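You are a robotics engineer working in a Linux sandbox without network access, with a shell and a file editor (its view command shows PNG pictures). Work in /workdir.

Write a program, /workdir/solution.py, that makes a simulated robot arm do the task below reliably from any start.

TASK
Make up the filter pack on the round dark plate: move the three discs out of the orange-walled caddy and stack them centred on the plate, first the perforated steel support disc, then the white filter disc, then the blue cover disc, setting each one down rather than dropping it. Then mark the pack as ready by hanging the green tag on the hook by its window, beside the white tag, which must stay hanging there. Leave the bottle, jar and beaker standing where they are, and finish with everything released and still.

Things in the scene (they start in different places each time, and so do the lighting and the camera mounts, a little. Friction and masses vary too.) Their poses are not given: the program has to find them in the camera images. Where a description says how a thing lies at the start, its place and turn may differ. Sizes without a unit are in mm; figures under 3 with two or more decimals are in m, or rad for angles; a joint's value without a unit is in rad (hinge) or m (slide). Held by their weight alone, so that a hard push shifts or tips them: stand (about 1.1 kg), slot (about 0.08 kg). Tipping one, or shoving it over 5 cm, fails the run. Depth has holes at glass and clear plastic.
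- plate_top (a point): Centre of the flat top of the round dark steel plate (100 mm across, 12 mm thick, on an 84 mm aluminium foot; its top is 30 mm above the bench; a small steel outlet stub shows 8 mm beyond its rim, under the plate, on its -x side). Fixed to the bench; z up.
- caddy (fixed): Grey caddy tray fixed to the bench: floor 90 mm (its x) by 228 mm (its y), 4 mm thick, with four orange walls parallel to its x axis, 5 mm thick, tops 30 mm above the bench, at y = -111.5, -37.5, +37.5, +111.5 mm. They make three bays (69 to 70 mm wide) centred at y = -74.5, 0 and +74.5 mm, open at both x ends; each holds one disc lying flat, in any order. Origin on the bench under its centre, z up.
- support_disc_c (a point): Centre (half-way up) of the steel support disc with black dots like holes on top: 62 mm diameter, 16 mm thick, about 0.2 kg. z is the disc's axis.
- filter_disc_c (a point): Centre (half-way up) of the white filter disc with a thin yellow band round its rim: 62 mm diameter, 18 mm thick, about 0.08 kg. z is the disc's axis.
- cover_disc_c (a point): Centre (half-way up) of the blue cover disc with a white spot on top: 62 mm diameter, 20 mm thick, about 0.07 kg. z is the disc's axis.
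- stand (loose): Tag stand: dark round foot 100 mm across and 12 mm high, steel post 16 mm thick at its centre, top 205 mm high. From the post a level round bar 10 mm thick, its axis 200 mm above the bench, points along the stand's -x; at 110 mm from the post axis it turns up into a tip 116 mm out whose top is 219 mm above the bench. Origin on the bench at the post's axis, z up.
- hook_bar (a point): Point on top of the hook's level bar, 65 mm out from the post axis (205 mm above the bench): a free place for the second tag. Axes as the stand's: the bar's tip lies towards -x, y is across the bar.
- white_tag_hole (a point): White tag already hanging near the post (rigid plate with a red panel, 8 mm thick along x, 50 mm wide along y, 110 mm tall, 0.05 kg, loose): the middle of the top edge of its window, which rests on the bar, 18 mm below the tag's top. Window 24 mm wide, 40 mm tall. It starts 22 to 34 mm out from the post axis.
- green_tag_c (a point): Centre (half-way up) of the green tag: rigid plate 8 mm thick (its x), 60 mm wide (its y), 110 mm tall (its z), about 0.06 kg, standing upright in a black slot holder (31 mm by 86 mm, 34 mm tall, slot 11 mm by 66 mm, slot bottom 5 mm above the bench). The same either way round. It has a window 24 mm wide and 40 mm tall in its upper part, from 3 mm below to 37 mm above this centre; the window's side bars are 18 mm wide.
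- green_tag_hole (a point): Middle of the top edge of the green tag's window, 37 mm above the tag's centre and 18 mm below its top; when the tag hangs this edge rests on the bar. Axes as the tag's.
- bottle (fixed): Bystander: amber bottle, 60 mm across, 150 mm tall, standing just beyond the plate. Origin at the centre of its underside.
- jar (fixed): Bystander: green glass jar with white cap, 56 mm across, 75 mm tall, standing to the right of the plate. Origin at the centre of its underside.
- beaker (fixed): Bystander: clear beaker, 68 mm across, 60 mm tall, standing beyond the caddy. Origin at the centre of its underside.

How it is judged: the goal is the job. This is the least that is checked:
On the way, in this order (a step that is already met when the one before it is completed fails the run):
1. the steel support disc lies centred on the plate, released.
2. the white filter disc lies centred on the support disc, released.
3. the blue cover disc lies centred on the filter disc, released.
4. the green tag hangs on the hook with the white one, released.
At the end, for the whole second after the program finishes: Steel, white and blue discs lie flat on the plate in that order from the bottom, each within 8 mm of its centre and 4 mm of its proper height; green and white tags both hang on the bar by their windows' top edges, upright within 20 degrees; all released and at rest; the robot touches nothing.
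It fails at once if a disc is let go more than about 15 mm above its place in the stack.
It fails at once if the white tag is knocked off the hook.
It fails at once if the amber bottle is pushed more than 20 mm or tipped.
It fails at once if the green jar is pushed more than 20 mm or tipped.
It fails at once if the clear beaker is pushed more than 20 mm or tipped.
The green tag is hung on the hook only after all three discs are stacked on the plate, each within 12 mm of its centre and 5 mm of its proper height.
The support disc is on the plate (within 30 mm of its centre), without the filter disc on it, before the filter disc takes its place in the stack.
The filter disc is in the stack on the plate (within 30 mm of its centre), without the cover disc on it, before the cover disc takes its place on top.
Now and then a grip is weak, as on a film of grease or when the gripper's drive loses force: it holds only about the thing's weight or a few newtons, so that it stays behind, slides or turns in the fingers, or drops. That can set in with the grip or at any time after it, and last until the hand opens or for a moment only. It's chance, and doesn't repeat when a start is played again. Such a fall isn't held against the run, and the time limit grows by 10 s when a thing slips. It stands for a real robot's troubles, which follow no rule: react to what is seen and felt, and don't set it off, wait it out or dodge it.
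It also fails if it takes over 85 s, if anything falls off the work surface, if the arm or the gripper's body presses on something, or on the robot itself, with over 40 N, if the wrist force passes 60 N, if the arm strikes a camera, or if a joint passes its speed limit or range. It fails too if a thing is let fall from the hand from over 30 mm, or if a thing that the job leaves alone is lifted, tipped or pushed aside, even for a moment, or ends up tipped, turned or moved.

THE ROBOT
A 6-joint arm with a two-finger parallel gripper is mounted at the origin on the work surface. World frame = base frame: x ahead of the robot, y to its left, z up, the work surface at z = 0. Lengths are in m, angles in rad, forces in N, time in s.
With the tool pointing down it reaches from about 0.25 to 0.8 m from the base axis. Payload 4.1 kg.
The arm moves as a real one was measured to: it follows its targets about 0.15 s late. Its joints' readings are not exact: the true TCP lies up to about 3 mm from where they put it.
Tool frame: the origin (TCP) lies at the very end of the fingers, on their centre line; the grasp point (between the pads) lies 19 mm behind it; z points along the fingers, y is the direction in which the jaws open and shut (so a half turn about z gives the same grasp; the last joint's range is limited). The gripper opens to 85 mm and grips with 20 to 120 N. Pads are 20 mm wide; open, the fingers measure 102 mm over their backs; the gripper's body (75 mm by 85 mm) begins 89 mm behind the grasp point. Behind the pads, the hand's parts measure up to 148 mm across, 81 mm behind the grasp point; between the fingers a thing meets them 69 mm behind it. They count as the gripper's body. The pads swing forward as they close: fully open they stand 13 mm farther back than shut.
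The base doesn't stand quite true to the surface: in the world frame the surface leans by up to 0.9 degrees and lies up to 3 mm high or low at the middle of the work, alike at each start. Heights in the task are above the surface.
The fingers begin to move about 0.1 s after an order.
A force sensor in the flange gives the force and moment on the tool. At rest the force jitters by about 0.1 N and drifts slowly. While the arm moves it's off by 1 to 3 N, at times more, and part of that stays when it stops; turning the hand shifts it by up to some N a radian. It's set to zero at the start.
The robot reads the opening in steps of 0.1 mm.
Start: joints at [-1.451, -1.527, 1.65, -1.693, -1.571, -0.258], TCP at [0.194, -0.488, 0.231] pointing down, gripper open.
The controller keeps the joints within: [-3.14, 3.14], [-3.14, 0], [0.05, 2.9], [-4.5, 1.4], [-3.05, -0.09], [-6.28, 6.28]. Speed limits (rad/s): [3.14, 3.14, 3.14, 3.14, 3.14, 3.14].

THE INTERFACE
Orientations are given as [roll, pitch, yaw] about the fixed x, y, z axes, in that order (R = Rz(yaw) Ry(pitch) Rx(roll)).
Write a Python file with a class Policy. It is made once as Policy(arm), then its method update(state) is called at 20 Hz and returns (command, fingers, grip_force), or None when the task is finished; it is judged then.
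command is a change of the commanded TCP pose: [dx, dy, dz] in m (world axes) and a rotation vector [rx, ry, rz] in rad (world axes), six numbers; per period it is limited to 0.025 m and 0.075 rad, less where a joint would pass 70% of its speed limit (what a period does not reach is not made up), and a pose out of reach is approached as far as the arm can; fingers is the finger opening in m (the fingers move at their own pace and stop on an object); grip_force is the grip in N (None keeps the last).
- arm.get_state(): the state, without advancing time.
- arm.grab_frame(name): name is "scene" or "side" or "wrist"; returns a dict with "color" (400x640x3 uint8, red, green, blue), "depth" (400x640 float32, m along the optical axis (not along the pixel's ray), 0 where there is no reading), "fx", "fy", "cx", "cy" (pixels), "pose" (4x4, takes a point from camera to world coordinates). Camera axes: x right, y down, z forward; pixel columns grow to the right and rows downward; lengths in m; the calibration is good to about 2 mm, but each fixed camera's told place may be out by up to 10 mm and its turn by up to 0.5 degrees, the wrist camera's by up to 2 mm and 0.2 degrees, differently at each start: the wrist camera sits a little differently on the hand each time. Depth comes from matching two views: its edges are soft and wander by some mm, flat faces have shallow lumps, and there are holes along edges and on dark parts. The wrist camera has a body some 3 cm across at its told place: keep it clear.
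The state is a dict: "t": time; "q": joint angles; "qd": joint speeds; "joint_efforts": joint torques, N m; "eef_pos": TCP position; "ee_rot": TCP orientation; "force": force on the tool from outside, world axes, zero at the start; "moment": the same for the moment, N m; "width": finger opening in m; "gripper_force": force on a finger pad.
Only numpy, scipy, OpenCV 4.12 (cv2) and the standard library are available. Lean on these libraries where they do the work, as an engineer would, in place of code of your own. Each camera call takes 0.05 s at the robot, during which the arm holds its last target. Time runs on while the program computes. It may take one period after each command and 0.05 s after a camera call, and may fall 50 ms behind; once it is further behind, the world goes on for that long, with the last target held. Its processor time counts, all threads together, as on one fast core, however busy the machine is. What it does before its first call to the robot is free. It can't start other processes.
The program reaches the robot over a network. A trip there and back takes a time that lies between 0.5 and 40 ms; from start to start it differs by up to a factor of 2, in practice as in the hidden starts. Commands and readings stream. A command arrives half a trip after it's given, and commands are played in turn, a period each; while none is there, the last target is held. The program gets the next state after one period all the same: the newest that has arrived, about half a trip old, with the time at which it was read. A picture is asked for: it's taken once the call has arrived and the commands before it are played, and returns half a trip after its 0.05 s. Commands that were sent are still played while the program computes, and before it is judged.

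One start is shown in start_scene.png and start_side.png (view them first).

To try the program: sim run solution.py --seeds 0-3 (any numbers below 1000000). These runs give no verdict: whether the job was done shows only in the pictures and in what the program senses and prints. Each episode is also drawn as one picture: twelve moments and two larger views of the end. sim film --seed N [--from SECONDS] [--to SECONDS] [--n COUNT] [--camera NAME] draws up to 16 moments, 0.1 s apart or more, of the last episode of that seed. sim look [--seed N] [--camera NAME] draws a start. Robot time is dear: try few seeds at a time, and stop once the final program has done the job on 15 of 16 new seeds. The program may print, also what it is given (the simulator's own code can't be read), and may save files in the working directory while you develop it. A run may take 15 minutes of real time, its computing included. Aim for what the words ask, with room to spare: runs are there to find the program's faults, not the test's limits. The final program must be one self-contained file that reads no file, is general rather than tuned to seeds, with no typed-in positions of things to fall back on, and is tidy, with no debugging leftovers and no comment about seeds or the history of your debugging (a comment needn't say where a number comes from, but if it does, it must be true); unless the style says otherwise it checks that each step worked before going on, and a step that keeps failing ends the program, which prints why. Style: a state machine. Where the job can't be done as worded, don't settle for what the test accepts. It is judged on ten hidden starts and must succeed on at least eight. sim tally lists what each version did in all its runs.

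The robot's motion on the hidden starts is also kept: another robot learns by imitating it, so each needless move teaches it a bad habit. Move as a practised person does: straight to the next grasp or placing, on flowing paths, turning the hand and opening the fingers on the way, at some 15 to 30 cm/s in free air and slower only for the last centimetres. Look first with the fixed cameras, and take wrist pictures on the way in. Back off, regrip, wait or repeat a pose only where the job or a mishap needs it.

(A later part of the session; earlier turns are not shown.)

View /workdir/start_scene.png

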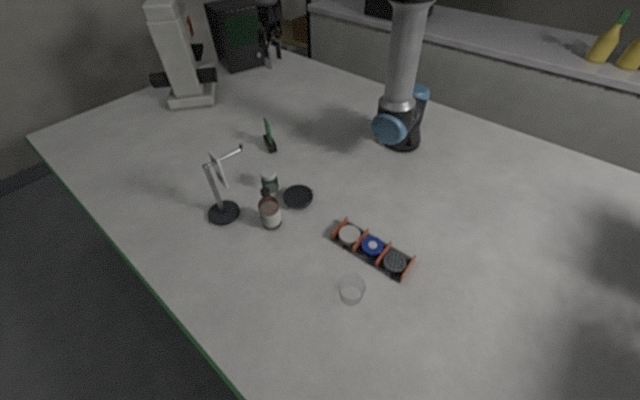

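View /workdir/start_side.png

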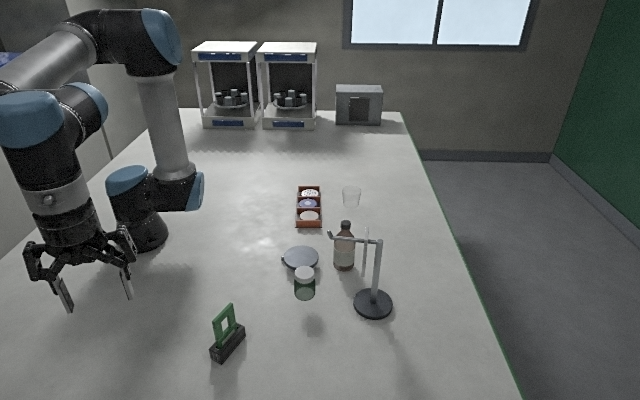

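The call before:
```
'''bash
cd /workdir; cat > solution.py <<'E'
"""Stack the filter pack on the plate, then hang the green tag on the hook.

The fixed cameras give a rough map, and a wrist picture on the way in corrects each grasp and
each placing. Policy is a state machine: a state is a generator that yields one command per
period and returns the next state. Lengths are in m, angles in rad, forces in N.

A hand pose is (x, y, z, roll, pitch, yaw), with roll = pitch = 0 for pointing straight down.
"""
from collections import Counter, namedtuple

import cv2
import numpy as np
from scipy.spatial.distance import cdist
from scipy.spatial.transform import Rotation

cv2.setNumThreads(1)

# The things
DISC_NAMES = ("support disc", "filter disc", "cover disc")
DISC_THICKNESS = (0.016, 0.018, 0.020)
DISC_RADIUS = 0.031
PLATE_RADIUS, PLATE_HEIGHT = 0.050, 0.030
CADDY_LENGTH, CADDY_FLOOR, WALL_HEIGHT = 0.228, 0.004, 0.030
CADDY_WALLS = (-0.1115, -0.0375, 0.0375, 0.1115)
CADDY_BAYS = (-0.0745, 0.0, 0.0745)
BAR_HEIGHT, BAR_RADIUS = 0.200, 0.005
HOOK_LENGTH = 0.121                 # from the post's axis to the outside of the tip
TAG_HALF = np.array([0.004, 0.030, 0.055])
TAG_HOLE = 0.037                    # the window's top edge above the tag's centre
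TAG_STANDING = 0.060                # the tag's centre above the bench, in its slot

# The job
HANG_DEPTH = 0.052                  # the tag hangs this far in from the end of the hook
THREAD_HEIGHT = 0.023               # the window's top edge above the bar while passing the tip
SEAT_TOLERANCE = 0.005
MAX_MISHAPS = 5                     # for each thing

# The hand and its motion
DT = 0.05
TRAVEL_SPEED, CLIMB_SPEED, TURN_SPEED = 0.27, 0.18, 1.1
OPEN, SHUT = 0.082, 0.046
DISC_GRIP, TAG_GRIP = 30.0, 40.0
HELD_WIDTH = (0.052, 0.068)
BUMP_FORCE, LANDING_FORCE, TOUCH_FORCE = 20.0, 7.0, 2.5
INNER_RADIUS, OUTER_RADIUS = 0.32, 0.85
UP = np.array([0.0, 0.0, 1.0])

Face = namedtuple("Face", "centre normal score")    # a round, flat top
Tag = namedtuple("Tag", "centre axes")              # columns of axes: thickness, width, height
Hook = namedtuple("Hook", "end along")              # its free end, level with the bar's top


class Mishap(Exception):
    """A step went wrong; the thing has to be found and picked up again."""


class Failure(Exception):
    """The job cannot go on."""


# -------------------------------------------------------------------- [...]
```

View /workdir/pics/a.png

```text
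0 0.032 [ 0.4583 -0.3522  0.2107] [  1. 149. 111.] [ 0.3476 -0.378   0.0665] [ 0.156   0.024  -0.0005]
1 0.028 [ 0.4395 -0.1954  0.1974] [   1. -169.  103.] [ 0.5005 -0.378   0.0525] [0.132  0.066  0.0004]
2 0.027 [ 0.5556 -0.0982  0.1972] [ -11. -167.   54.] [ 0.4196 -0.277   0.0512] [ 0.117  -0.093   0.0002]
3 0.025 [ 0.6084 -0.1732  0.2045] [  7. 177.  73.] [ 0.4519 -0.3725  0.0602] [ 0.156  -0.003   0.0008]
4 0.026 [ 0.4619 -0.2016  0.2123] [  -7. -170.   78.] [ 0.3952 -0.2784  0.0678] [ 0.15    0.021  -0.0003]
5 0.026 [ 0.4549 -0.1929  0.2117] [  0. 168.  56.] [ 0.3976 -0.3395  0.0683] [ 0.123  -0.087   0.0007]
6 0.026 [ 0.4929 -0.2985  0.2123] [   4. -176.   82.] [ 0.4334 -0.1895  0.0657] [ 0.147  -0.075   0.0013]
7 0.026 [ 0.5237 -0.2689  0.2056] [-21. 159. 117.] [ 0.4509 -0.3338  0.0612] [ 0.156   0.027  -0.0005]
caddy_m
  plate [0.6074 0.0496 0.035 ] [-0.0047  0.0105  0.9999] 0.9479434490203857
  disc [0.5133 0.2313 0.0226] [-0.0035  0.0113  0.9999] 0.7878658771514893
  t 0.017
     all [0.5136 0.2315 0.0225] [-0.0028  0.0114  0.9999] 0.7864058017730713
caddy
  plate [0.6074 0.0505 0.0359] [-0.0019  0.0233  0.9997] 0.18002952635288239
  disc [0.5127 0.2337 0.0229] [-0.0059  0.0114  0.9999] 0.8644295930862427
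  t 0.012
     all [0.5126 0.2335 0.023 ] [-0.0051  0.0127  0.9999] 0.8652913570404053
     all [0.5599 0.2905 0.0247] [-0.0049  0.0082  1.    ] 0.8666629195213318
     all [0.5991 0.3517 0.0263] [-0.0063  0.0099  0.9999] 0.8201514482498169
low
  disc [0.5133 0.2337 0.0227] [-0.0042  0.0073  1.    ] 0.8660984635353088
  t 0.006
     all [0.5595 0.2913 0.0244] [-0.0048  0.0123  0.9999] 0.8531222343444824
     all [0.5135 0.2332 0.0227] [-0.0031  0.0082  1.    ] 0.8683165907859802
plate_m
  plate [0.6074 0.049  0.0349] [-0.004   0.0108  0.9999] 0.725938081741333
  t 0.009
     all [0.514  0.2323 0.0226] [-0.0055  0.0071  1.    ] 0.809485912322998
plate
  plate [0.608  0.0481 0.0344] [-0.0043  0.0105  0.9999] 0.8145880699157715
  t 0.009
     all [ 0.6326 -0.0689  0.0806] [-0.0056  0.0151  0.9999] 0.659666895866394
stack
  plate [0.608  0.0481 0.0343] [-0.0029  0.0115  0.9999] 0.9387616515159607
  t 0.009
     all [ 0.6327 -0.0696  0.0807] [-0.0099  0.0148  0.9998] 0.6557406783103943
tag_m
  tag (array([ 0.3921, -0.3422,  0.0667]), array([ 0.9981, -0.0615, -0.005 ]), array([ 0.005 , -0.0003,  1.    ]))
  t 0.006
tag
  tag (array([ 0.3929, -0.3421,  0.0666]), array([ 0.9975, -0.0704, -0.0047]), array([ 0.0035, -0.0177,  0.9998]))
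  t 0.006
hook_m
  tag (array([ 0.3931, -0.3418,  0.0666]), array([ 0.9979, -0.0642, -0.0011]), array([ 0.0011, -0.0001,  1.    ]))
   Hook(end=array([ 0.45  , -0.2037,  0.2104]), along=array([0.9931, 0.1172, 0.    ]))
  t 0.01
hook
  tag (array([ 0.3932, -0.3412,  0.0668]), array([ 0.9979, -0.0648,  0.0041]), array([-0.003 ,  0.0177,  0.9998]))
   Hook(end=array([ 0.4504, -0.2026,  0.2106]), along=array([0.9942, 0.1078, 0.    ]))
  t 0.009
```

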